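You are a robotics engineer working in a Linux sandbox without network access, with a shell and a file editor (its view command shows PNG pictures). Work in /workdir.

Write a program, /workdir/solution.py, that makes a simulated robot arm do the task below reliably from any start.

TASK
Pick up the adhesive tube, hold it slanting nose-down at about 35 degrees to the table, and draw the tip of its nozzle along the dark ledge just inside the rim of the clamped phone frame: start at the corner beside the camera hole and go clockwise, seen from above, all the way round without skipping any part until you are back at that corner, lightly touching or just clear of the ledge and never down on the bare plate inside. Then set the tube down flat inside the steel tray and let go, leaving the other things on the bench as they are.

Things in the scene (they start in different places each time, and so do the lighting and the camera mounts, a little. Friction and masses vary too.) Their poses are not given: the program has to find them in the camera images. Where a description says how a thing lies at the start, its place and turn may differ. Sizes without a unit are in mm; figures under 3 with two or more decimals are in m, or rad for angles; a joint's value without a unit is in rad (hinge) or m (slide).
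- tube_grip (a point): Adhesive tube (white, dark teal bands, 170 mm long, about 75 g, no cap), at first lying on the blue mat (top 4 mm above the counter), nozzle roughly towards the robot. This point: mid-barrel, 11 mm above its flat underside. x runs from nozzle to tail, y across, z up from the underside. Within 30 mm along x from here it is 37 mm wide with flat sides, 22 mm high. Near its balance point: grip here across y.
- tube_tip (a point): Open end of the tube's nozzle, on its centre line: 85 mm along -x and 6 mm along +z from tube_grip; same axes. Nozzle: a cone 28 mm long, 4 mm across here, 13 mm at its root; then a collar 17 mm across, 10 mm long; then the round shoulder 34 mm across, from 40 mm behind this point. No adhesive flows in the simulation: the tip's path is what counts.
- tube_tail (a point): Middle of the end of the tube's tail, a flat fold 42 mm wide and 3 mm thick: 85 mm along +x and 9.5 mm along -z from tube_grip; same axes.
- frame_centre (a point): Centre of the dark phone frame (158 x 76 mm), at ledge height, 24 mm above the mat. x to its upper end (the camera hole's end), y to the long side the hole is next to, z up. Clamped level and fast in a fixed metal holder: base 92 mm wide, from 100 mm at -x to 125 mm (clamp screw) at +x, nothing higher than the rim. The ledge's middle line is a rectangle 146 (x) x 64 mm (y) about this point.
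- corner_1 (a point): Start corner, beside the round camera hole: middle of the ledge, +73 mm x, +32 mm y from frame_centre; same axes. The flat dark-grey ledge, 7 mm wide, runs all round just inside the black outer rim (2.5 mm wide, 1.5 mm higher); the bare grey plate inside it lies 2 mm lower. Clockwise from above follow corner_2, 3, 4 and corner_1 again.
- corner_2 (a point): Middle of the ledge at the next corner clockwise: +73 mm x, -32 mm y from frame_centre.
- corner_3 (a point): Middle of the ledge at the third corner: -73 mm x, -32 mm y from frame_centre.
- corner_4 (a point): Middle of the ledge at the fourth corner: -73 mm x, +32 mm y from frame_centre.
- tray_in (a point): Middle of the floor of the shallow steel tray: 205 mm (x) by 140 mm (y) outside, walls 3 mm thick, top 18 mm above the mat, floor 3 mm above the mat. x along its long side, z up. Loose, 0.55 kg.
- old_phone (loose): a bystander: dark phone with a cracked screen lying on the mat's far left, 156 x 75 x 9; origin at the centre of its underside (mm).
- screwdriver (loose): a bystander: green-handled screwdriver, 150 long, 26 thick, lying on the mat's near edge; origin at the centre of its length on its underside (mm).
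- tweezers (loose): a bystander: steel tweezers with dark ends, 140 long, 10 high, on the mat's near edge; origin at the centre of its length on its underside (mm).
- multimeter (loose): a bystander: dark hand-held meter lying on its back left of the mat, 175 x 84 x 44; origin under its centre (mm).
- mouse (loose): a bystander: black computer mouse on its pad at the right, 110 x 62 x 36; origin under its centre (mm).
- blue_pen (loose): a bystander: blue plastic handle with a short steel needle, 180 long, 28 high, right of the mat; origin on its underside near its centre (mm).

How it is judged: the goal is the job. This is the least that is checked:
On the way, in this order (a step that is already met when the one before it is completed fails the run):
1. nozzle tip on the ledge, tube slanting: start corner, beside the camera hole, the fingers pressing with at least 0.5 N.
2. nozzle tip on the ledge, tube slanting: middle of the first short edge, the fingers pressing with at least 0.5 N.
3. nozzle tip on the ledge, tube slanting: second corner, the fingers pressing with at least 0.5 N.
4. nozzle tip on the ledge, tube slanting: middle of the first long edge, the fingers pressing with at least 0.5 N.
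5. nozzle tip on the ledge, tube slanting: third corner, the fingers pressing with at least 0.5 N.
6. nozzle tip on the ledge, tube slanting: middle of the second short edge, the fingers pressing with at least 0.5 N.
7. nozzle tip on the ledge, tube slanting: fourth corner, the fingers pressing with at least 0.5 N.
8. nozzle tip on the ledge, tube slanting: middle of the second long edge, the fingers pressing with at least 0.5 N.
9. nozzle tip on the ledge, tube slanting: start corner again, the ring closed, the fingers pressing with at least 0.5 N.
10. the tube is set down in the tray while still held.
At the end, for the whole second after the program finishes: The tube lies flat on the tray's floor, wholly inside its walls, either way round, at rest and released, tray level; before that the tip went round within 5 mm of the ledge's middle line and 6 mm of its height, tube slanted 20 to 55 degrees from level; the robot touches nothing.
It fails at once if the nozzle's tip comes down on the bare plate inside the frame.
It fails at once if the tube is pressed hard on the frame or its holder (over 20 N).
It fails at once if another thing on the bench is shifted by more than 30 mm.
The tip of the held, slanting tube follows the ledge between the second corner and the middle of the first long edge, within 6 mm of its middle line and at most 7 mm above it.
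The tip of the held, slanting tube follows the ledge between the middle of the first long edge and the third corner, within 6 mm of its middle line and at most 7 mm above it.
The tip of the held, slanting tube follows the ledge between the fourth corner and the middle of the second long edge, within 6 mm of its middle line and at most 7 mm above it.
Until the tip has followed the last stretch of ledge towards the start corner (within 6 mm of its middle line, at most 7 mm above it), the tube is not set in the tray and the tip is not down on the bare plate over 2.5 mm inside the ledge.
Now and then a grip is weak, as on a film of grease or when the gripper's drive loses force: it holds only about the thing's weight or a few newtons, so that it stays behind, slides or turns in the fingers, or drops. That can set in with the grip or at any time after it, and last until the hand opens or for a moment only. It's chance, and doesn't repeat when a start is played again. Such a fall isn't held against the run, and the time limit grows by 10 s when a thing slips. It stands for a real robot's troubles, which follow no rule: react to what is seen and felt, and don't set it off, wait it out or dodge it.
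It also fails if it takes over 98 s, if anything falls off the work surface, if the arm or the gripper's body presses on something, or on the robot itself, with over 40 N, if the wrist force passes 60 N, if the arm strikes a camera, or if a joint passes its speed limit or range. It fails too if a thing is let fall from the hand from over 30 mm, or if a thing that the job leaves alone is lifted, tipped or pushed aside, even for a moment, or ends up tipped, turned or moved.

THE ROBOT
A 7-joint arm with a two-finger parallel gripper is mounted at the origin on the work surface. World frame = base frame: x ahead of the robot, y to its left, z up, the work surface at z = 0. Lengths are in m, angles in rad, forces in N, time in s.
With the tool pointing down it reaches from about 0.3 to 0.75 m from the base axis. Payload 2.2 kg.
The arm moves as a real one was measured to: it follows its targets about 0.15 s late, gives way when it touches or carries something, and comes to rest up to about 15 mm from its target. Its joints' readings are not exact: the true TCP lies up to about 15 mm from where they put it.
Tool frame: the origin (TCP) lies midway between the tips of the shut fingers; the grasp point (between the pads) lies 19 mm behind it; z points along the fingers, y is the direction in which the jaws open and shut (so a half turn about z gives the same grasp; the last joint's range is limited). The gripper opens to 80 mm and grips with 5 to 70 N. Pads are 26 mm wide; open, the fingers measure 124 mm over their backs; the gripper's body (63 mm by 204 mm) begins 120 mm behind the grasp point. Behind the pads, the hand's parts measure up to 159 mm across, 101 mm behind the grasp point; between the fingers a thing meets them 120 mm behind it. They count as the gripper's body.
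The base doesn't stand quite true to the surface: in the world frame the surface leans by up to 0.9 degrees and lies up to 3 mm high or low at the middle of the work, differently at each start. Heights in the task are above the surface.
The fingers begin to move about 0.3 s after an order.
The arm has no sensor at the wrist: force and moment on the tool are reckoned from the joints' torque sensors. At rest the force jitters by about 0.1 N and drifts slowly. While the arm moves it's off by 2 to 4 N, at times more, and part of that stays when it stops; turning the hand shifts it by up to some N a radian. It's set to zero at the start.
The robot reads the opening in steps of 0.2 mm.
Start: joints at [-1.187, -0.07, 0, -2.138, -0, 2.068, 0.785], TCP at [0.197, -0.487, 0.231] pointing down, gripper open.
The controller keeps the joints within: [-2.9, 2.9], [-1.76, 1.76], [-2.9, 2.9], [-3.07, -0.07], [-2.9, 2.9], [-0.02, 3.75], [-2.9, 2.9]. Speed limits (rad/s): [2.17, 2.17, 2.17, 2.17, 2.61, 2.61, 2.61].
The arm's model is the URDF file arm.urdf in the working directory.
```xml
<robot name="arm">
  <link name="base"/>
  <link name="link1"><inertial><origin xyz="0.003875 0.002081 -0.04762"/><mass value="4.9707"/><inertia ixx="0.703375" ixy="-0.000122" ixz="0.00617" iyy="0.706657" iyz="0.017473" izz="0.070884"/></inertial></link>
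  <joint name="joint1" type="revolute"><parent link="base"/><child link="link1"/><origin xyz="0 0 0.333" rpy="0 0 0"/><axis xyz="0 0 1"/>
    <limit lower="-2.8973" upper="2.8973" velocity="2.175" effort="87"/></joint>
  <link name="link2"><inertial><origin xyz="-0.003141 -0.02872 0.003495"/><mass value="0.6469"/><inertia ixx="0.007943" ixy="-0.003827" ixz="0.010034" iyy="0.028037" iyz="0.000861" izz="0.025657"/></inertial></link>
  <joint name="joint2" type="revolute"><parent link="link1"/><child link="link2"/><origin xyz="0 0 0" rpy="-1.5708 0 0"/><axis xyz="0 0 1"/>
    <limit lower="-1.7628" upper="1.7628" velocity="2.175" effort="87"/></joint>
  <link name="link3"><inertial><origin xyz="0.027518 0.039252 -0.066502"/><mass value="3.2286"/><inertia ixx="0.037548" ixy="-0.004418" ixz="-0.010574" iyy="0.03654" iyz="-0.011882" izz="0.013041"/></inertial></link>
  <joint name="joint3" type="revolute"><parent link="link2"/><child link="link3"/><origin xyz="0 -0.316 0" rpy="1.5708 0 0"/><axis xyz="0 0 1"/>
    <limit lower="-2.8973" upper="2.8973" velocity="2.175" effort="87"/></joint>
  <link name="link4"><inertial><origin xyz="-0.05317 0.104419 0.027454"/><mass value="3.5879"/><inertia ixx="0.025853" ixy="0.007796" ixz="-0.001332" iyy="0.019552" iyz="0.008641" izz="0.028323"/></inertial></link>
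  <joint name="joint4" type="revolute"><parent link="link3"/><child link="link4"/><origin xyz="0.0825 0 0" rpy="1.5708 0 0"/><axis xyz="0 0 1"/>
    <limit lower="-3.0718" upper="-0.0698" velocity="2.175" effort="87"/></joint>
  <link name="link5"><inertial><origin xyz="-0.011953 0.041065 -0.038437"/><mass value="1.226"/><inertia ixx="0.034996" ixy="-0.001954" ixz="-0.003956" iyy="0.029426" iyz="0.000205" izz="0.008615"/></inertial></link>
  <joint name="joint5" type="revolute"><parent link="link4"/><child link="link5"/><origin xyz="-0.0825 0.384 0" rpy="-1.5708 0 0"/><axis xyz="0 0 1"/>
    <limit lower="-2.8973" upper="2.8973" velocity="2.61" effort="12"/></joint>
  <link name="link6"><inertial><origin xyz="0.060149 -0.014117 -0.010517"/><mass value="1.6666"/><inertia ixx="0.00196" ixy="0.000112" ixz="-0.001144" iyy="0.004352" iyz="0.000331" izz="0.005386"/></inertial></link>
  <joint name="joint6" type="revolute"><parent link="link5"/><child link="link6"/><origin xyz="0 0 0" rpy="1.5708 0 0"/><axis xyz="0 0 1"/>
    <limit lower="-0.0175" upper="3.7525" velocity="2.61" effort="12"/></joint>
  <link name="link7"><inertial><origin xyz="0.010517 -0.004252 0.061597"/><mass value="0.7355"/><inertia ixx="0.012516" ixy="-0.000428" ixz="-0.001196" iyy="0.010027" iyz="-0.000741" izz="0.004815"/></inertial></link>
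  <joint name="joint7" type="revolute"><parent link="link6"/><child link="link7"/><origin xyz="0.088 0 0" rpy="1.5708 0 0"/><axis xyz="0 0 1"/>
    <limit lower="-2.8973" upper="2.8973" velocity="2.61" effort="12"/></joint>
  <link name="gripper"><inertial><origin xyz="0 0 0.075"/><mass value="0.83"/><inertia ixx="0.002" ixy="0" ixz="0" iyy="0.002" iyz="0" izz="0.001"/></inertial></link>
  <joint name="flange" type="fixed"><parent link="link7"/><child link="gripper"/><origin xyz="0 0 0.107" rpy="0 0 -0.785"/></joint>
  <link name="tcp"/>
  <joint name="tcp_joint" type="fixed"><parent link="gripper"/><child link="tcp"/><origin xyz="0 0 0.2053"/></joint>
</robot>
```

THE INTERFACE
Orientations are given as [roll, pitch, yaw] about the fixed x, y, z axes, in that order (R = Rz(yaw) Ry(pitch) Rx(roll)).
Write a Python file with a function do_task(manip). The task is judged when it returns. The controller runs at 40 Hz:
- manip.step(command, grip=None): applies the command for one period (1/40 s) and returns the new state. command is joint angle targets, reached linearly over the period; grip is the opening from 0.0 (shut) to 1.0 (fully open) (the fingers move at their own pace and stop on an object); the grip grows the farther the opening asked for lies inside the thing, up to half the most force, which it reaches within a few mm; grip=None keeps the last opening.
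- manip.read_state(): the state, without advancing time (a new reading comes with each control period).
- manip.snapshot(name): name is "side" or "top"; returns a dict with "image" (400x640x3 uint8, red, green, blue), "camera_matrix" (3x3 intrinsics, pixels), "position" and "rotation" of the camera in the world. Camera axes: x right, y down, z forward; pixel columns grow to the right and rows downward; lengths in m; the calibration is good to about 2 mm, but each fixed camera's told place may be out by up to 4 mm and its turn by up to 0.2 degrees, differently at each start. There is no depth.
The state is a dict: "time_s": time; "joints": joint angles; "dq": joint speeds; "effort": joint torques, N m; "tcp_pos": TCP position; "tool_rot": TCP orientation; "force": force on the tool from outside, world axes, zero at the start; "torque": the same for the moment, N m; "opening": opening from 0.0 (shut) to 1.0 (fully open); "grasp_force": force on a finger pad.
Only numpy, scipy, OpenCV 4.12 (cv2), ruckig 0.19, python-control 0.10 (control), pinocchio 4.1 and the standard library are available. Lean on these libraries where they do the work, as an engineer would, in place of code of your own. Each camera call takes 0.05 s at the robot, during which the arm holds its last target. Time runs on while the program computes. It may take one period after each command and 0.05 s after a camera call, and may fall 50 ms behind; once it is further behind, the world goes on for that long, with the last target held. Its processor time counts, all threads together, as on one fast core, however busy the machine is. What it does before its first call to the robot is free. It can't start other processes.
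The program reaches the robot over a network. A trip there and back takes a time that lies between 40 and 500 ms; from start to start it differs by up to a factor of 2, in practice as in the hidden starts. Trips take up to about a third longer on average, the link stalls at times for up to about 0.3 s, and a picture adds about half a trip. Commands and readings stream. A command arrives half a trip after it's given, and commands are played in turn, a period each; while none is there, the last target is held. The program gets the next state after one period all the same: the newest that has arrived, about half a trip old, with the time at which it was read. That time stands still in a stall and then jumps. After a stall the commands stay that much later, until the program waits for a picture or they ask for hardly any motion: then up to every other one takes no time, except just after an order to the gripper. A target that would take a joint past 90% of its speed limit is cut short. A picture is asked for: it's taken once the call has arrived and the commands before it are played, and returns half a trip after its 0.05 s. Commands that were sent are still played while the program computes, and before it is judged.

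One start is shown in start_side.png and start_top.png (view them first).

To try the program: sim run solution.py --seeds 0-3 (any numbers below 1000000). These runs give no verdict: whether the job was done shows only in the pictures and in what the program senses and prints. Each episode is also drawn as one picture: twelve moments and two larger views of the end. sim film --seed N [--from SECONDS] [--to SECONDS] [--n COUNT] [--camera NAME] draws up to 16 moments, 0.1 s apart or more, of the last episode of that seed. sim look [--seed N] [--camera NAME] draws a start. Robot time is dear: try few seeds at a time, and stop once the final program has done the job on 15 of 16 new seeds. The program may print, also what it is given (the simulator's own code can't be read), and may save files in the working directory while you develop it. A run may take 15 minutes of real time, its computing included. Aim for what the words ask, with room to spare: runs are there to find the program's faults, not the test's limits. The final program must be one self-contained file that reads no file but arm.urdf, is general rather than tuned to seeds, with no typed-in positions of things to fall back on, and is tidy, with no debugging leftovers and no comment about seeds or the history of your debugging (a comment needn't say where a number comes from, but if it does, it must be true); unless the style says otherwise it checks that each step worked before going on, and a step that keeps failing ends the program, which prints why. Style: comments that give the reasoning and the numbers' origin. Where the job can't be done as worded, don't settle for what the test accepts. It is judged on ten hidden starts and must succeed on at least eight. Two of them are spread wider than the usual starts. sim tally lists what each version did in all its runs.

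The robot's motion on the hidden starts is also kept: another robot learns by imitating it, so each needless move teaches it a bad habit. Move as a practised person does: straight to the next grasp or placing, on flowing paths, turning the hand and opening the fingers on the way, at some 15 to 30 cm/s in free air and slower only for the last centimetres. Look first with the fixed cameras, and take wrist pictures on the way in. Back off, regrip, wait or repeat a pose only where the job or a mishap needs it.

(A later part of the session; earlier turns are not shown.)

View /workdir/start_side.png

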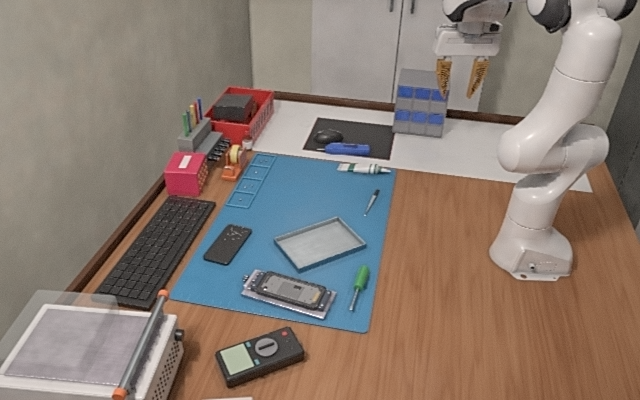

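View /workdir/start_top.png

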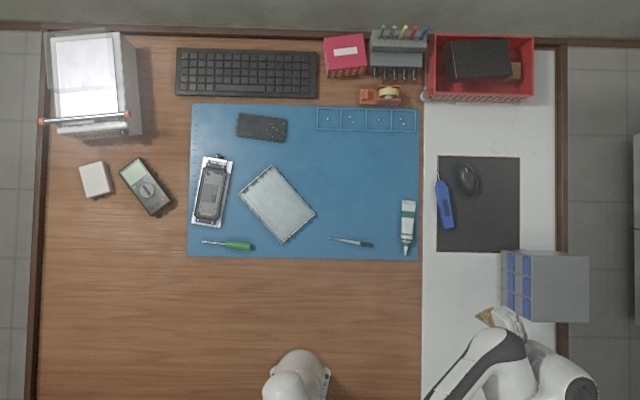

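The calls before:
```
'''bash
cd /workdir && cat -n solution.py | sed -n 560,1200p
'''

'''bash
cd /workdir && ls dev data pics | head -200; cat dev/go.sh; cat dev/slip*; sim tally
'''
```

```text
   560	def locate_tube(photos, guesses, covariance, slip=None):
   561	    """The tube's pose and its covariance near the best of some guesses; None if it isn't there.
   562	    `slip` widens the covariance, but the wider search must score clearly better to be believed."""
   563	    evidence = [tube_evidence(photo) for photo in photos]
   564	    (score, start), guess = max(((search_tube(photos, evidence, guess, covariance), guess)
   565	                                 for guess in guesses), key=lambda found: found[0][0])
   566	    if slip is not None:
   567	        covariance = covariance + slip
   568	        if score < 0.9:     # a tube in plain view scores about 1.1
   569	            wide_score, wide_start = search_tube(photos, evidence, guess, covariance)
   570	            if wide_score > score + 0.1:
   571	                score, start = wide_score, wide_start
   572	    if score < 0.3:
   573	        return None
   574	    pose, covariance, misfit = TUBE.fit(photos, start, guess, covariance)
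   575	    return (pose, covariance) if misfit < MAX_MISFIT else None
   576	
   577	
   578	def fallen_tube_guesses(photos, mat):
   579	    """The likeliest few poses of a tube lying anywhere on the mat or just beside it."""
   580	    evidence = [tube_evidence(photos[0])]
   581	    pose, half_size = mat
   582	    x, y = np.meshgrid(*(np.arange(-h, h, 8 * MM) for h in half_size + 0.08))
   583	    bands = apply(pose, np.c_[x.ravel(), y.ravel(), np.full(x.size, 20 * MM)])
   584	    uv = photos[0].project(bands)[:, None].astype(np.float32)
   585	    teal = cv2.remap(blur(evidence[0][1], 1.5), uv, None, cv2.INTER_LINEAR).ravel()
   586	    # The wide teal band is the tube's plainest mark: try every heading about it.
   587	    to_grip = rigid(-TEAL_PROBES.mean(0))
   588	    poses = np.array([rigid(band, (0, 0, turn)) @ to_grip for band in bands[np.argsort(-teal)[:40]]
   589	                      for turn in np.arange(0, 360, 10) * DEG])
   590	    score = score_tube(photos[:1], evidence, poses[:, :3, :3], poses[:, :3, 3])
   591	    return poses[np.argsort(-score)[:3]]
   592	
   593	
   594	# ------------------------------------------------------------------------------- the arm
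   595	
   596	MODEL = pin.buildModelFromUrdf("arm.urdf")
   597	DATA = MODEL.createData()
   598	TCP, FLANGE = MODEL.getFrameId("tcp"), MODEL.getFrameId("gripper")
   599	PLACING = [0, 1, 3]     # these joints alone place a point, whatever the wrist does
   600	WRIST = [4, 5, 6]
   601	SQUARE = 0.785          # last joint's angle that puts the tool's x axis in the arm's plane
   602	JOINT_MARGIN = 0.08
   603	
   604	
   605	def tool_pose(q):
   606	    pin.framesForwardKinematics(MODEL, DATA, q)
   607	    return DATA.oMf[TCP].homogeneous
   608	
   609	
   610	def jacobian(q, frame=TCP, axes=pin.LOCAL_WORLD_ALIGNED):
   611	    return pin.computeFrameJacobian(MODEL, DATA, q, frame, axes)
   612	
   613	
   614	def servo(q):
   615	    """Stiffness and damping matrices of the joint servo: springs at the joints plus one at
   616	    the flange. This form and these gains explain logged moves to about 0.1 N m."""
   617	    J = jacobian(q, FLANGE)
   618	    stiffness = np.diag([40, 30, 50, 25, 35, 25, 10]) + J.T * np.repeat([750, 15], 3) @ J
   619	    damping = np.diag([4, 6, 5, 5, 3, 2, 1]) + J.T * np.repeat([37, 2], 3) @ J
   620	    return stiffness, damping
   621	
   622	
   623	class Drag:
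   624	    """Kalman filter for the torque a sliding joint needs besides damping and inertia.
   625	
   626	    State: a bias per joint, Coulomb friction per joint, unmodelled weight at the TCP, and
   627	    the delay of commands (usual, and extra after a stall), as an unknown delay would pass
   628	    for friction. The first guesses are means over logged moves.
   629	    """
   630	    FRICTION, WEIGHT, DELAY, EXTRA = slice(7, 14), 14, 15, 16
   631	
   632	    def __init__(self):
   633	        friction = np.array([1.1, 1.6, 0.75, 0.8, 0.85, 0.85, 0.37])
   634	        self.x = np.r_[np.zeros(7), friction, 1.35, 0.21, 0]
   635	        self.P = np.diag(np.r_[0.15 * friction, 0.2 * friction, 0.5, 0.06, 0] ** 2)
   636	        self.drift = np.diag(np.r_[0.004 * friction, 0.003 * friction, 0.003, 0.001, 0] ** 2)
   637	
   638	    def terms(self, q, sense):
   639	        return np.c_[np.eye(7), np.diag(sense), jacobian(q)[2]]
   640	
   641	    def torque(self, q, sense):
   642	        return self.terms(q, sense) @ self.x[:self.DELAY]
   643	
   644	    def delay(self):
   645	        return self.x[self.DELAY] + self.x[self.EXTRA]
   646	
   647	    def add_weight(self, newtons):
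   648	        self.x[self.WEIGHT] += newtons
   649	
   650	    def set_extra_delay(self, seconds):
   651	        self.x[self.EXTRA] = seconds
   652	        self.P[self.EXTRA] = self.P[:, self.EXTRA] = 0
   653	        self.P[self.EXTRA, self.EXTRA] = (0.5 * seconds) ** 2
   654	
   655	    def learn(self, q, speed, target, target_speed, inertial):
   656	        self.P += self.drift
   657	        self.P[self.EXTRA, self.EXTRA] += (0.03 * self.x[self.EXTRA]) ** 2
   658	        sliding = np.abs(speed) > 0.015     # the speed readings jitter by 0.002 rad/s
   659	        stiffness, damping = servo(q)
   660	        terms = self.terms(q, np.sign(speed))
   661	        per_second = stiffness @ target_speed
   662	        error = (stiffness @ (target - q) - damping @ speed - inertial
   663	                 - terms @ self.x[:self.DELAY])[sliding]
   664	        H = np.c_[terms, per_second, per_second][sliding]
   665	        # Timing jitters by about a period, so fast moves say less.
   666	        noise = (0.15 + 0.025 * np.abs(per_second))[sliding] ** 2
   667	        noise *= 1 + error ** 2 / (4 * (noise + np.einsum("ij,jk,ik->i", H, self.P, H)))
   668	        gain = self.P @ H.T @ np.linalg.inv(H @ self.P @ H.T + np.diag(noise))
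   669	        self.x += gain @ error
   670	        self.P -= gain @ H @ self.P
   671	
   672	
   673	class Arm:
   674	    """Streams joint paths, leading each target by what the servo needs to stay on the path."""
   675	
   676	    def __init__(self, manip):
   677	        self.manip = manip
   678	        self.state = manip.read_state()
   679	        self.command = self.joints
   680	        self.drag = Drag()
   681	        self.sense = np.zeros(7)            # the way each joint last slid
   682	        self.sent = deque(maxlen=60)        # rows of (time, command, inertial torque)
   683	        self.clock = self.state["time_s"]
   684	        self.stalled_until = 0.0            # until then the arm may still show a stall
   685	
   686	    @property
   687	    def joints(self):
   688	        return np.array(self.state["joints"])
   689	
   690	    @property
   691	    def opening(self):
   692	        return self.state["opening"] * FULL_OPENING
   693	
   694	    def step(self, command, opening=None, inertial=np.zeros(7)):
   695	        """Send one target; returns whether a new reading came back."""
   696	        before = self.state["time_s"]
   697	        self.clock = max(self.clock + DT, before)
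   698	        self.command = command
   699	        self.sent.append(np.r_[self.clock, command, inertial])
   700	        self.state = self.manip.step(command, None if opening is None else opening / FULL_OPENING)
   701	        now = self.state["time_s"]
   702	        # A jump in the readings' time, other than after computing, ends a stall of the link.
   703	        if now - before > 3.5 * DT and self.clock > now - 3 * DT:
   704	            self.drag.set_extra_delay(self.drag.x[Drag.EXTRA] + now - before - 2 * DT)
   705	            self.stalled_until = now + 0.4
   706	        return now > before
   707	
   708	    def learn_drag(self):
   709	        sent = np.array(self.sent)
   710	        times = self.state["time_s"] - self.drag.delay() + np.array([-DT, 0, DT])
   711	        early, played, late = np.array([np.interp(times, sent[:, 0], column)
   712	                                        for column in sent[:, 1:].T]).T
   713	        self.drag.learn(self.joints, np.array(self.state["dq"]), played[:7],
   714	                        (late - early)[:7] / (2 * DT), played[7:])
   715	
   716	    def follow(self, path, opening=None, stop=None, learn=True):
   717	        """Play a path of joint angles, one row per period. `stop(i)` may cut it short;
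   718	        returns whether it did."""
   719	        speed = np.gradient(path, DT, axis=0)
   720	        acceleration = np.gradient(speed, DT, axis=0)
   721	        # Friction is fed forward the way each joint moves, and kept up at the end so that
   722	        # the joint finishes. Joints that stay put get none, and so stay stuck.
   723	        sense = np.zeros_like(path)
   724	        for j in np.flatnonzero(np.ptp(path, axis=0) > 3e-4):
   725	            moving = np.flatnonzero(np.abs(speed[:, j]) > 0.01 * np.abs(speed[:, j]).max())
   726	            sense[:, j] = np.interp(np.arange(len(path)), moving, np.sign(speed[moving, j]))
   727	        sense = uniform_filter1d(sense, 5, axis=0)
   728	        for i, q in enumerate(path):
   729	            stiffness, damping = servo(q)
   730	            inertial = (pin.rnea(MODEL, DATA, q, speed[i], acceleration[i])
   731	                        - pin.rnea(MODEL, DATA, q, np.zeros(7), np.zeros(7)))
   732	            torque = damping @ speed[i] + inertial + self.drag.torque(q, sense[i])
   733	            command = q + np.linalg.solve(stiffness, torque)
   734	            if i == 0:
   735	                jump = self.command - command       # faded out, not made at once
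   736	            fresh = self.step(command + jump * max(0, 1 - (i + 1) / 5), opening, inertial)
   737	            if stop is not None and stop(i):
   738	                return True
   739	            if learn and fresh and self.state["time_s"] > self.stalled_until:
   740	                self.learn_drag()
   741	        return False
   742	
   743	    def brake(self):
   744	        """End a broken-off move gently, and wait until the readings have caught up."""
   745	        stride = self.sent[-1][1:8] - self.sent[-2][1:8]
   746	        for share in np.linspace(1, 0, 7)[1:]:
   747	            self.step(self.command + share * stride)
   748	        self.wait(lambda: False, self.drag.delay() + 0.1)
   749	
   750	    def wait(self, done, seconds, opening=None):
   751	        """Hold still until `done()`; returns whether that came in time."""
   752	        for _ in range(round(seconds / DT)):
   753	            if done():
   754	                return True
   755	            self.step(self.command, opening)
   756	        return done()
   757	
   758	    def snapshots(self, names):
   759	        shots = [self.manip.snapshot(name) for name in names]
   760	        self.state = self.manip.read_state()
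   761	        self.drag.set_extra_delay(0)        # waiting for a picture empties the queue
   762	        return shots
   763	
   764	
   765	class Hand:
   766	    """Where the hand and the tube in it really are, in the registered cameras' world.
   767	
   768	    Kalman filter with the state: 7 joint offsets, the shift from the robot's base to that
   769	    world, a twist of the tube's seat (its pose in the tool's axes), and the bias of sightings.
   770	    """
   771	    OFFSETS, SHIFT, SEAT, BIAS = slice(0, 7), slice(7, 10), slice(10, 16), slice(16, 19)
   772	
   773	    def __init__(self):
   774	        # The offsets start from their means over logged runs, with generous doubts.
   775	        self.offsets = np.array([0, 0.005, 0, -0.002, 0.022, -0.005, 0.028])
   776	        self.shift, self.bias, self.seat = np.zeros(3), np.zeros(3), HAND_DOWN
   777	        self.P = np.diag(np.r_[0.008, 0.008, 0.008, 0.008, 0.02, 0.015, 0.03,
   778	                               np.full(3, 3 * MM), np.zeros(9)] ** 2)
   779	        self.last_place = None
   780	
   781	    def tool(self, q):
   782	        T = tool_pose(q + self.offsets)
   783	        T[:3, 3] += self.shift
   784	        return T
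   785	
   786	    def tube(self, q):
   787	        return self.tool(q) @ self.seat
   788	
   789	    def tip(self):
   790	        """The nozzle's tip in the tool's axes."""
   791	        return apply(self.seat, TIP)
   792	
   793	    def sensitivity(self, q):
   794	        """The tube's twist per unit of the state, as the cameras would see it."""
   795	        by_joint = pin.SE3(self.seat).actionInverse @ jacobian(q + self.offsets, axes=pin.LOCAL)
   796	        by_shift = np.r_[self.tube(q)[:3, :3].T, np.zeros((3, 3))]
   797	        return np.c_[by_joint, by_shift, np.eye(6), by_shift]
   798	
   799	    def expected_sighting(self, q):
   800	        """The pose in which the cameras should see the tube, and its covariance."""
   801	        H = self.sensitivity(q)
   802	        return rigid(self.bias) @ self.tube(q), H @ self.P @ H.T
   803	
   804	    def fingertip_sensitivity(self, q):
   805	        return np.c_[jacobian(q + self.offsets)[:3], np.eye(3), np.zeros((3, 9))]
   806	
   807	    def fingertip_doubt(self, q):
   808	        """Standard deviations of the fingertips' x, y and z."""
   809	        H = self.fingertip_sensitivity(q)
   810	        return np.sqrt(np.diag(H @ self.P @ H.T))
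   811	
   812	    def correct(self, H, error, noise):
   813	        gain = self.P @ H.T @ np.linalg.inv(H @ self.P @ H.T + noise)
   814	        x = gain @ error
   815	        self.P -= gain @ H @ self.P
   816	        self.offsets, self.shift = self.offsets + x[self.OFFSETS], self.shift + x[self.SHIFT]
   817	        self.seat, self.bias = nudged(self.seat, x[self.SEAT]), self.bias + x[self.BIAS]
   818	
   819	    def arrive(self, q):
   820	        """Allow for what offsets can't explain: 0.6% of the way since the last measurement."""
   821	        here = self.tool(q)[:3, 3]
   822	        if self.last_place is not None:
   823	            way = np.linalg.norm(here - self.last_place)
   824	            self.P[self.SHIFT, self.SHIFT] += np.eye(3) * (0.006 * way) ** 2
   825	        self.last_place = here
   826	
   827	    def loosen(self, covariance):
   828	        self.P[self.SEAT, self.SEAT] += covariance
   829	
   830	    def forget_bias(self, sight):
   831	        """Sightings err mostly along the side camera's line of sight, because the top camera
   832	        can't see the tip. Touching the ledge in trials showed about 2 mm there."""
   833	        sight = sight / np.linalg.norm(sight)
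   834	        self.bias = np.zeros(3)
   835	        self.P[self.BIAS] = self.P[:, self.BIAS] = 0
   836	        self.P[self.BIAS, self.BIAS] = (2 ** 2 * np.outer(sight, sight) + 0.7 ** 2 * np.eye(3)) * MM ** 2
   837	
   838	    def saw(self, q, pose, noise):
   839	        self.correct(self.sensitivity(q), twist_between(self.expected_sighting(q)[0], pose), noise)
   840	
   841	    def fingers_touched(self, q, height):
   842	        self.arrive(q)
< truncated lines 284-384 >
... LEDGE_HEIGHT
   944	        self.tray = find_on_mat(plain, self.mat, "tray", TRAY_LOOK, 10 * MM, 0.02)
   945	        # Shiny edges of these two could pass for the tube, so they are covered first.
   946	        for pose, x, y in ((self.frame, 105, 48), (self.tray, 105, 72)):
   947	            outline = np.array([(x, y, 0), (x, -y, 0), (-x, -y, 0), (-x, y, 0)]) * MM
   948	            plain.rgb[plain.silhouette(apply(pose, outline))] = plain.rgb[0, 0]
   949	        guess = find_on_mat(plain, self.mat, "tube", TUBE_LOOK, 17 * MM, 0.25) @ rigid(-6 * MM * UP)
   950	        for photo in (top, side):
   951	            photo.without(apply(guess, TUBE.quads))
   952	        found = locate_tube([Photo(shots[0], top), Photo(shots[1], side)], [guess],
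   953	                            spread((3, 3, 5), (0.7, 0.7, 2)))
   954	        if found is None:
   955	            raise GiveUp("what the top camera took for the tube doesn't fit its shape")
   956	        self.lying = found
   957	        self.first_place = found[0]
   958	        # The surface leans by up to 0.9 degrees. The frame's fit gave its pitch; the tube's
   959	        # height (good to about 1.5 mm) gives its roll, and the two the tray's height.
   960	        _, across, height = apply(np.linalg.inv(self.frame), found[0][:3, 3])
   961	        rise = height + LEDGE_HEIGHT - GRIP_HEIGHT
   962	        roll = rise * across / (across ** 2 + (1.5 * MM / (0.45 * DEG)) ** 2)
   963	        self.frame = self.frame @ rigid(rpy=(roll, 0, 0))
   964	        tray = apply(np.linalg.inv(self.frame), self.tray[:3, 3])
   965	        self.tray[:3, 3] = apply(self.frame, (*tray[:2], TRAY_FLOOR - LEDGE_HEIGHT))
   966	
   967	    def photograph(self, names):
   968	        photos = [Photo(shot, self.bench[name])
   969	                  for name, shot in zip(names, self.arm.snapshots(names))]
   970	        for photo in photos:
   971	            photo.mask_hand(self.hand.tool(self.arm.joints), self.arm.opening)
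   972	        return photos
   973	
   974	    def sight_held_tube(self):
   975	        """Correct the hand's estimate from pictures.
   976	        Returns whether the tube was seen, and whether it is still seated as it was."""
   977	        # An upright hand hides the tube from the top camera; one leaning back shows its tail.
   978	        leaning = self.hand.tool(self.arm.joints)[2, 2] > -np.cos(18 * DEG)
   979	        photos = self.photograph(("top", "side") if leaning else ("side",))
   980	        q = self.arm.joints
   981	        self.hand.arrive(q)
   982	        self.hand.loosen(spread((0.2, 0, 0.2), (0, 0.3, 0)))        # creep in the soft pads
   983	        expected, doubt = self.hand.expected_sighting(q)
   984	        found = locate_tube(photos, [expected], 2 * doubt + spread((2, 2, 2), (0.5, 1, 1)), SLIP)
   985	        if found is None:
   986	            return False, False
   987	        pose, noise = found
   988	        noise = noise + spread((0.4, 0.5, 0.5), (1, 0.3, 0.3))      # scatter between sightings
   989	        free = [0, 2, 4]                                            # the ways it can slip
   990	        error = twist_between(expected, pose)[free]
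   991	        seated = error @ np.linalg.solve((doubt + noise)[np.ix_(free, free)], error) < 5 ** 2
   992	        if not seated:
   993	            self.hand.loosen(SLIP)
   994	        self.hand.saw(q, pose, noise)
   995	        return True, seated
   996	
   997	    def look_for_tube_near(self, pose):
   998	        """Find a tube that lies under the raised hand, where only the side camera sees it."""
   999	        return locate_tube(self.photograph(("side",)), [pose], spread((6, 8, 1.5), (1, 1, 5)),
  1000	                           spread((6, 6, 0), (0, 2, 5)))
  1001	
  1002	    def search_bench_for_tube(self):
  1003	        """Draw the hand back over the bare bench, out of both cameras' way, and search."""
  1004	        q = self.arm.joints
  1005	        back = rigid(rpy=(0, 0, q[0])) @ rigid((0.32, 0, 0.2)) @ HAND_DOWN
  1006	        wrist = self.hand.place_tool(q, [back, back @ HALF_TURN])[WRIST]
  1007	        # The fingers stay as they are until they are clear of whatever the tube fell against.
  1008	        self.move([(self.hand.tool(q)[:3, 3] + 30 * MM * UP, q[WRIST], NEAR),
  1009	                   (back[:3, 3], wrist, FAST)])
  1010	        for _ in range(2):      # it may still have been rolling the first time
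  1011	            photos = self.photograph(("top", "side"))
  1012	            found = locate_tube(photos, fallen_tube_guesses(photos, self.mat),
  1013	                                spread((6, 6, 12), (10, 10, 7)))
  1014	            if found is not None:
  1015	                return found
  1016	        raise GiveUp("the tube fell and can't be found")
  1017	
  1018	    # -- moving
  1019	
  1020	    def grip_is_firm(self):
  1021	        return self.arm.state["grasp_force"] > FIRM_GRIP and 30 * MM < self.arm.opening < 42 * MM
  1022	
  1023	    def fingers_are_empty(self):
  1024	        return self.arm.opening < 10 * MM
  1025	
  1026	    def expect_firm_grip(self, _=None):
  1027	        if not self.grip_is_firm():
  1028	            raise Slip("the grip gave way")
  1029	
  1030	    def expect_tube(self, _=None):
  1031	        if self.fingers_are_empty():
  1032	            raise Mishap("the tube fell")
  1033	
  1034	    def move(self, legs, point=np.zeros(3), opening=None, stop=None, rounding=0.5):
  1035	        path, _ = self.hand.path(self.arm.joints, point, legs, rounding)
  1036	        self.arm.follow(path, opening, stop)
  1037	
  1038	    def move_to_touch(self, legs, point=np.zeros(3), opening=None):
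  1039	        """Go along the legs, the last slowly downwards, until something is felt below.
  1040	        Returns whether it was."""
  1041	        path, last_leg = self.hand.path(self.arm.joints, point, legs)
  1042	        recent = deque(maxlen=24)
  1043	
  1044	        def touched(i):
  1045	            if self.holding:
  1046	                self.expect_tube()
  1047	            recent.append(self.arm.state["force"][2])
  1048	            # The force wanders by several N, so look for a rise over its recent level; a
  1049	            # larger one while the hand is still fast. Open fingers also feel it on their pads.
  1050	            rise = min(list(recent)[-2:]) - np.median(recent)
  1051	            if i < last_leg:
  1052	                return rise > 12
  1053	            return rise > 4.5 or not self.holding and self.arm.state["grasp_force"] > 1
  1054	
  1055	        return self.arm.follow(path, opening, touched)
  1056	
  1057	    # -- the steps
  1058	
  1059	    def pick(self):
  1060	        """Come down astride the tube until the fingertips feel what it lies on, then grip."""
  1061	        lying, noise = self.lying
  1062	        q = self.arm.joints
  1063	        underside = lying[:3, 3] - GRIP_HEIGHT * UP
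  1064	        grasp = rigid(underside, (0, 0, heading(lying))) @ HAND_DOWN
  1065	
  1066	        def over(height):
  1067	            goal = rigid(height * UP) @ grasp
  1068	            return self.hand.place_tool(q, [goal, goal @ HALF_TURN])
  1069	
  1070	        doubt = self.hand.fingertip_doubt(over(0))
  1071	        margin = min(2 * doubt[2] + 4 * MM, 20 * MM)
  1072	        legs = [((underside + height * UP), over(height)[WRIST], speed) for height, speed
  1073	                in ((90 * MM, FAST), (margin, NEAR), (-margin, FEEL))]
  1074	        if np.linalg.norm((self.hand.tool(q)[:3, 3] - underside)[:2]) < 20 * MM:
  1075	            legs = legs[1:]
  1076	        touched = self.move_to_touch(
  1077	            legs, opening=NARROW_OPENING if doubt.max() < 4 * MM else WIDE_OPENING)
  1078	        q = self.arm.joints
  1079	        here = self.hand.tool(q)[:3, 3]
  1080	        # A tube on the mat lies on what the fingers touched; a fallen one may not.
  1081	        if touched and lying is self.first_place and abs(here[2] - underside[2]) < margin:
  1082	            self.hand.fingers_touched(q, underside[2])
  1083	            here = self.hand.tool(q)[:3, 3]
  1084	        # The fingers take 0.3 s to start, time enough to lift them a little.
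  1085	        self.move([(here + FINGER_LIFT * UP, q[WRIST], FEEL)], opening=0.0, rounding=0.25)
  1086	        self.arm.wait(self.grip_is_firm, 1.5)
  1087	        if not self.grip_is_firm():
  1088	            missed = not 30 * MM < self.arm.opening < 42 * MM
  1089	            self.open_fingers()
  1090	            if missed:
  1091	                self.rise_and_find(lying)
  1092	            raise Mishap("the fingers missed the barrel" if missed else "the grip is weak")
  1093	        self.hand.forget_bias(self.frame[:3, 3] - self.bench["side"].eye)
  1094	        self.hand.gripped(self.arm.joints, lying, noise)
  1095	        self.set_holding(True)
  1096	
  1097	    def set_holding(self, holding):
  1098	        self.arm.drag.add_weight(TUBE_WEIGHT * (holding - self.holding))
  1099	        self.holding = holding
  1100	
  1101	    def drawing_wrist(self):
  1102	        """Wrist angles that slant the tube, nose towards the robot, over the frame's middle.
  1103	
  1104	        They are kept all the way round: a wrist that doesn't move adds no friction error,
  1105	        and the slant changes by only a few degrees. The side camera then sees the nozzle
  1106	        and the top camera the tail.
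  1107	        """
  1108	        q = self.arm.joints
  1109	        q[4], q[6] = 0, SQUARE if self.hand.seat[0, 0] > 0 else SQUARE - np.pi
  1110	        # Turn the nozzle out of the arm's plane until the side camera sees the tube about
  1111	        # broadside; else a finger would hide it.
  1112	        sight = self.frame[:3, 3] - self.bench["side"].eye
  1113	        broadside = np.arctan2(sight[0], -sight[1]) - 12 * DEG
  1114	        q[6] += np.clip(np.arctan2(self.frame[1, 3], self.frame[0, 3]) - broadside,
  1115	                        -10 * DEG, 25 * DEG)
  1116	        tip, corners = self.hand.tip(), apply(self.frame, RING)
  1117	        # Close to the base the elbow runs out of bend; less slant then eases it.
  1118	        for slant in SLANT - np.arange(0, 11, 2) * DEG:
  1119	            for _ in range(5):
  1120	                q = self.hand.place_point(q, tip, self.frame[:3, 3])
  1121	                q[5] += slant - np.arcsin(self.hand.tube(q)[2, 0])
  1122	            if all(within_limits(self.hand.place_point(q, tip, corner + HOVER * UP))
  1123	                   for corner in corners):
  1124	                return q[WRIST]
  1125	        raise GiveUp("the frame is out of reach of a slanting tube")
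  1126	
  1127	    def tip_on_frame(self):
  1128	        """The tip in the frame's axes."""
  1129	        return apply(np.linalg.inv(self.frame) @ self.hand.tube(self.arm.joints), TIP)
  1130	
  1131	    def draw_ring(self):
  1132	        """Draw the edges not yet done, checking each by a look at its far corner."""
  1133	        corners = apply(self.frame, RING)
  1134	        wrist = self.drawing_wrist()
  1135	        q = self.arm.joints
  1136	        here = apply(self.hand.tube(q), TIP)
  1137	        above = corners[self.edges_done] + HOVER * UP
  1138	        # Rise clear of the tray and the holder before crossing the mat.
  1139	        clear = np.r_[here[:2], max(here[2], above[2] + 10 * MM)]
  1140	        self.move([(clear, q[WRIST], NEAR), (above + 15 * MM * UP, wrist, FAST),
  1141	                   (above, wrist, NEAR)], self.hand.tip(), stop=self.expect_firm_grip)
  1142	        self.expect_seated("on the way to the frame")
  1143	        self.touch_ledge(*corners[self.edges_done:self.edges_done + 2])
  1144	        first = self.edges_done
  1145	        for edge in range(first, 4):
  1146	            self.draw_edge(*corners[edge:edge + 2] + TIP_HEIGHT * UP, from_touch=edge == first)
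  1147	            self.edges_done += 1
  1148	
  1149	    def expect_seated(self, when):
  1150	        if not all(self.sight_held_tube()):
  1151	            raise Slip(f"the tube slipped {when}")
  1152	
  1153	    def touch_ledge(self, corner, next_corner):
  1154	        """Set the tip down on the ledge at a corner, which fixes its height to about 0.4 mm.
  1155	
  1156	        The force reading is too noisy for so light a touch, but the joint readings aren't:
  1157	        the descent slows to less than half at once.
  1158	        """
  1159	        along = (next_corner - corner) / np.linalg.norm(next_corner - corner)
  1160	        spot = corner + 2 * MM * along + TIP_TOUCHES * UP       # a little away from the rim
  1161	        wrist = self.arm.joints[WRIST]
  1162	        path, slow_from = self.hand.path(
  1163	            self.arm.joints, self.hand.tip(),
  1164	            [(spot + 5.5 * MM * UP, wrist, DRAW), (spot - 5 * MM * UP, wrist, CREEP)], rounding=0.3)
  1165	        # The readings show the slow part only after the delay and the rounding.
  1166	        slow_from += round((self.arm.drag.delay() + 0.25) / DT)
  1167	        recent = deque(maxlen=8)
  1168	
  1169	        def touched(i):
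  1170	            self.expect_firm_grip()
  1171	            now = self.arm.state["time_s"]
  1172	            recent.append((now, self.tip_on_frame()[2]))
  1173	            then, height_then = recent[0]
  1174	            # A stalled link stops the arm too.
  1175	            return (i >= slow_from and now > self.arm.stalled_until and now - then > 5 * DT
  1176	                    and height_then - recent[-1][1] < 0.55 * CREEP * (now - then))
  1177	
  1178	        if not self.arm.follow(path, stop=touched, learn=False):
  1179	            raise Slip("the tip didn't feel the ledge")
  1180	        print(f"the tip met the ledge {(self.tip_on_frame()[2] - TIP_TOUCHES) / MM:+.1f} mm "
  1181	              "from where the cameras put it")
  1182	        # By now the pads have yielded some 0.3 mm.
  1183	        self.hand.tip_touched(self.arm.joints, spot[2] - 0.3 * MM)
  1184	        self.hand.loosen(spread((0, 0, 0), (0, 0.6, 0)))        # it may turn the tube a little
  1185	
  1186	    def draw_edge(self, start, end, from_touch):
  1187	        wrist = self.arm.joints[WRIST]
  1188	        recent = deque(maxlen=24)
  1189	
  1190	        def watch(_):
  1191	            self.expect_firm_grip()
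  1192	            recent.append(np.array(self.arm.state["force"]))
  1193	            if np.linalg.norm(np.mean(list(recent)[-3:], 0) - np.median(recent, 0)) > 9:
  1194	                raise Mishap("the nozzle ran into something")
  1195	
  1196	        # What the last look corrected is made up within the first few mm.
  1197	        onto_line = start + (end - start) * 6 * MM / np.linalg.norm(end - start)
  1198	        self.move([(start, wrist, CREEP) if from_touch else (onto_line, wrist, DRAW),
  1199	                   (end, wrist, DRAW)], self.hand.tip(), stop=watch, rounding=0.4)
  1200	        self.expect_seated("while drawing")
```

```text
data:
exp1_0.pkl
exp1_1.pkl
known.pkl
known2.pkl
plan.pkl
run_0.pkl
run_1.pkl
run_10.pkl
run_11.pkl
run_12.pkl
run_13.pkl
run_14.pkl
run_15.pkl
run_16.pkl
run_17.pkl
run_2.pkl
run_3.pkl
run_4.pkl
run_5.pkl
run_6.pkl
run_7.pkl
run_8.pkl
run_9.pkl
run_900.pkl
run_901.pkl
run_902.pkl
run_903.pkl
run_904.pkl
run_905.pkl
run_906.pkl
run_907.pkl
run_910.pkl
run_912.pkl
snap_0.pkl
snap_1.pkl
snap_10.pkl
snap_11.pkl
snap_12.pkl
snap_13.pkl
snap_14.pkl
snap_15.pkl
snap_16.pkl
snap_17.pkl
snap_18.pkl
snap_19.pkl
snap_2.pkl
snap_20.pkl
snap_21.pkl
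snap_22.pkl
snap_23.pkl
snap_24.pkl
snap_25.pkl
snap_26.pkl
snap_27.pkl
snap_28.pkl
snap_29.pkl
snap_3.pkl
snap_30.pkl
snap_31.pkl
snap_32.pkl
snap_33.pkl
snap_34.pkl
snap_35.pkl
snap_36.pkl
snap_37.pkl
snap_38.pkl
snap_39.pkl
snap_4.pkl
snap_40.pkl
snap_41.pkl
snap_42.pkl
snap_43.pkl
snap_44.pkl
snap_45.pkl
snap_46.pkl
snap_47.pkl
snap_48.pkl
snap_49.pkl
snap_5.pkl
snap_50.pkl
snap_51.pkl
snap_52.pkl
snap_53.pkl
snap_54.pkl
snap_55.pkl
snap_56.pkl
snap_57.pkl
snap_58.pkl
snap_59.pkl
snap_6.pkl
snap_60.pkl
snap_61.pkl
snap_62.pkl
snap_63.pkl
snap_64.pkl
snap_65.pkl
snap_66.pkl
snap_67.pkl
snap_68.pkl
snap_69.pkl
snap_7.pkl
snap_70.pkl
snap_71.pkl
snap_72.pkl
snap_73.pkl
snap_74.pkl
snap_75.pkl
snap_76.pkl
snap_77.pkl
snap_78.pkl
snap_79.pkl
snap_8.pkl
snap_80.pkl
snap_81.pkl
snap_82.pkl
snap_83.pkl
snap_9.pkl

dev:
an.py
an_lag.py
an_probe.py
an_scan.py
an_tap.py
bundle.py
cal2.py
coarse.pkl
coarse.py
common.py
ed.py
exp1.py
fitframe.py
fitframe2.py
fittube.py
frame.npy
frame_ps.pkl
framefit.pkl
framefit2.pkl
go.sh
ident.py
ident2.py
mk.py
mont.py
ov.py
plot1.py
probe.py
run.py
scan.py
sec.npy
slip.py
snap.py
st2.py
stack.py
t_margin.py
t_scale.py
t_survey.py
tap.py
tap2.py
tray.npy
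tray_ps.pkl
tube.npy
tube_ps.pkl
tubefit.pkl
v2.py
v_frame.py
v_held.py
vis.py

pics:
film_110_12.png
film_110_13.png
film_110_14.png
film_110_15.png
film_110_16.png
film_110_17.png
film_28_0.png
film_28_1.png
film_30_0.png
film_30_1.png
film_32_0.png
film_32_1.png
film_38_2.png
film_38_3.png
film_38_4.png
film_38_5.png
film_38_6.png
film_38_7.png
film_39_0.png
film_40_2.png
film_44_10.png
film_44_11.png
film_44_8.png
film_44_9.png
look_1.png
look_2.png
look_3.png
look_4.png
#!/bin/bash
cd /workdir; seeds=$1; shift; python3 dev/mk.py "$@"; sim run dev/run.py --seeds $seeds > o.txt
python3 - <<'P'
import re,os
t=open('o.txt').read()
for s,n in re.findall(r'seed (\d+): .*?LOG (data/tmp_\d+.pkl)',t,re.S): os.rename(n,'data/run_%s.pkl'%s)
print(re.sub(r'    LOG.*\n|  printed:\n| \(forces smoothed.*limit\)','',t))
P

class _Wrap:
    """Development only: emulate grip troubles by overriding the finger order."""
    def __init__(s,m):s.m=m;s.t=None;s.n=0;s.g=1;s.plan=None;s.over=False;s.k=0
    def read_state(s):return s.fix(s.m.read_state())
    def snapshot(s,n):
        r=s.m.snapshot(n)
        if s.plan is None:
            seed=_p.load(open('data/known2.pkl','rb'))[int(r['position'][0]*1e7)];s.plan=_p.load(open('data/plan.pkl','rb'))[seed];print('PLAN',s.plan)
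        return r
    def fix(s,r):
        if s.t is not None and not s.over and r['opening']>.4:r=dict(r,grasp_force=35.,opening=min(r['opening'],.47))
        return r
    def step(s,c,g=None):
        if g is not None:s.g=g
        edge,after,opening,dur=s.plan
        if s.t is None and _JOB.holding and _JOB.edges_done==edge:
            s.k+=1
            if s.k>after:s.t=0
        if s.t is not None and not s.over:
            s.t+=1
            if s.t>dur+20 or s.g>0:s.over=True
            return s.fix(s.m.step(c,opening/80 if s.t<=dur and s.g==0 else s.g))
        return s.m.step(c,g)
version 1, dev/snap.py: 2 runs, on seeds 0-1; peak wrist force 0 N, highest fall 0 mm, largest shift of a thing to be left alone 0 mm
version 2, dev/snap.py: 84 runs, on seeds 0-83; peak wrist force 0 N, highest fall 0 mm, largest shift of a thing to be left alone 0 mm
version 3, dev/exp1.py: 2 runs, on seeds 0-1; peak wrist force 10 N, highest fall 0 mm, largest shift of a thing to be left alone 0 mm
version 4, dev/run.py: 2 runs, on seeds 0-1; peak wrist force 11 N, highest fall 0 mm, largest shift of a thing to be left alone 0 mm
version 5, dev/run.py: 2 runs, on seeds 0-1; peak wrist force 12 N, highest fall 0 mm, largest shift of a thing to be left alone 0 mm
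version 6, dev/run.py: 6 runs, on seeds 2-7; peak wrist force 16 N, highest fall 0 mm, largest shift of a thing to be left alone 0 mm
version 7, dev/run.py: 2 runs, on seeds 0,2; peak wrist force 11 N, highest fall 0 mm, largest shift of a thing to be left alone 0 mm
version 8, dev/run.py: 4 runs, on seeds 8-11; peak wrist force 13 N, highest fall 0 mm, largest shift of a thing to be left alone 0 mm
version 9, dev/run.py: 6 runs, on seeds 12-17; peak wrist force 17 N, highest fall 52 mm, largest shift of a thing to be left alone 0 mm
The program as it stands hasn't run.
```

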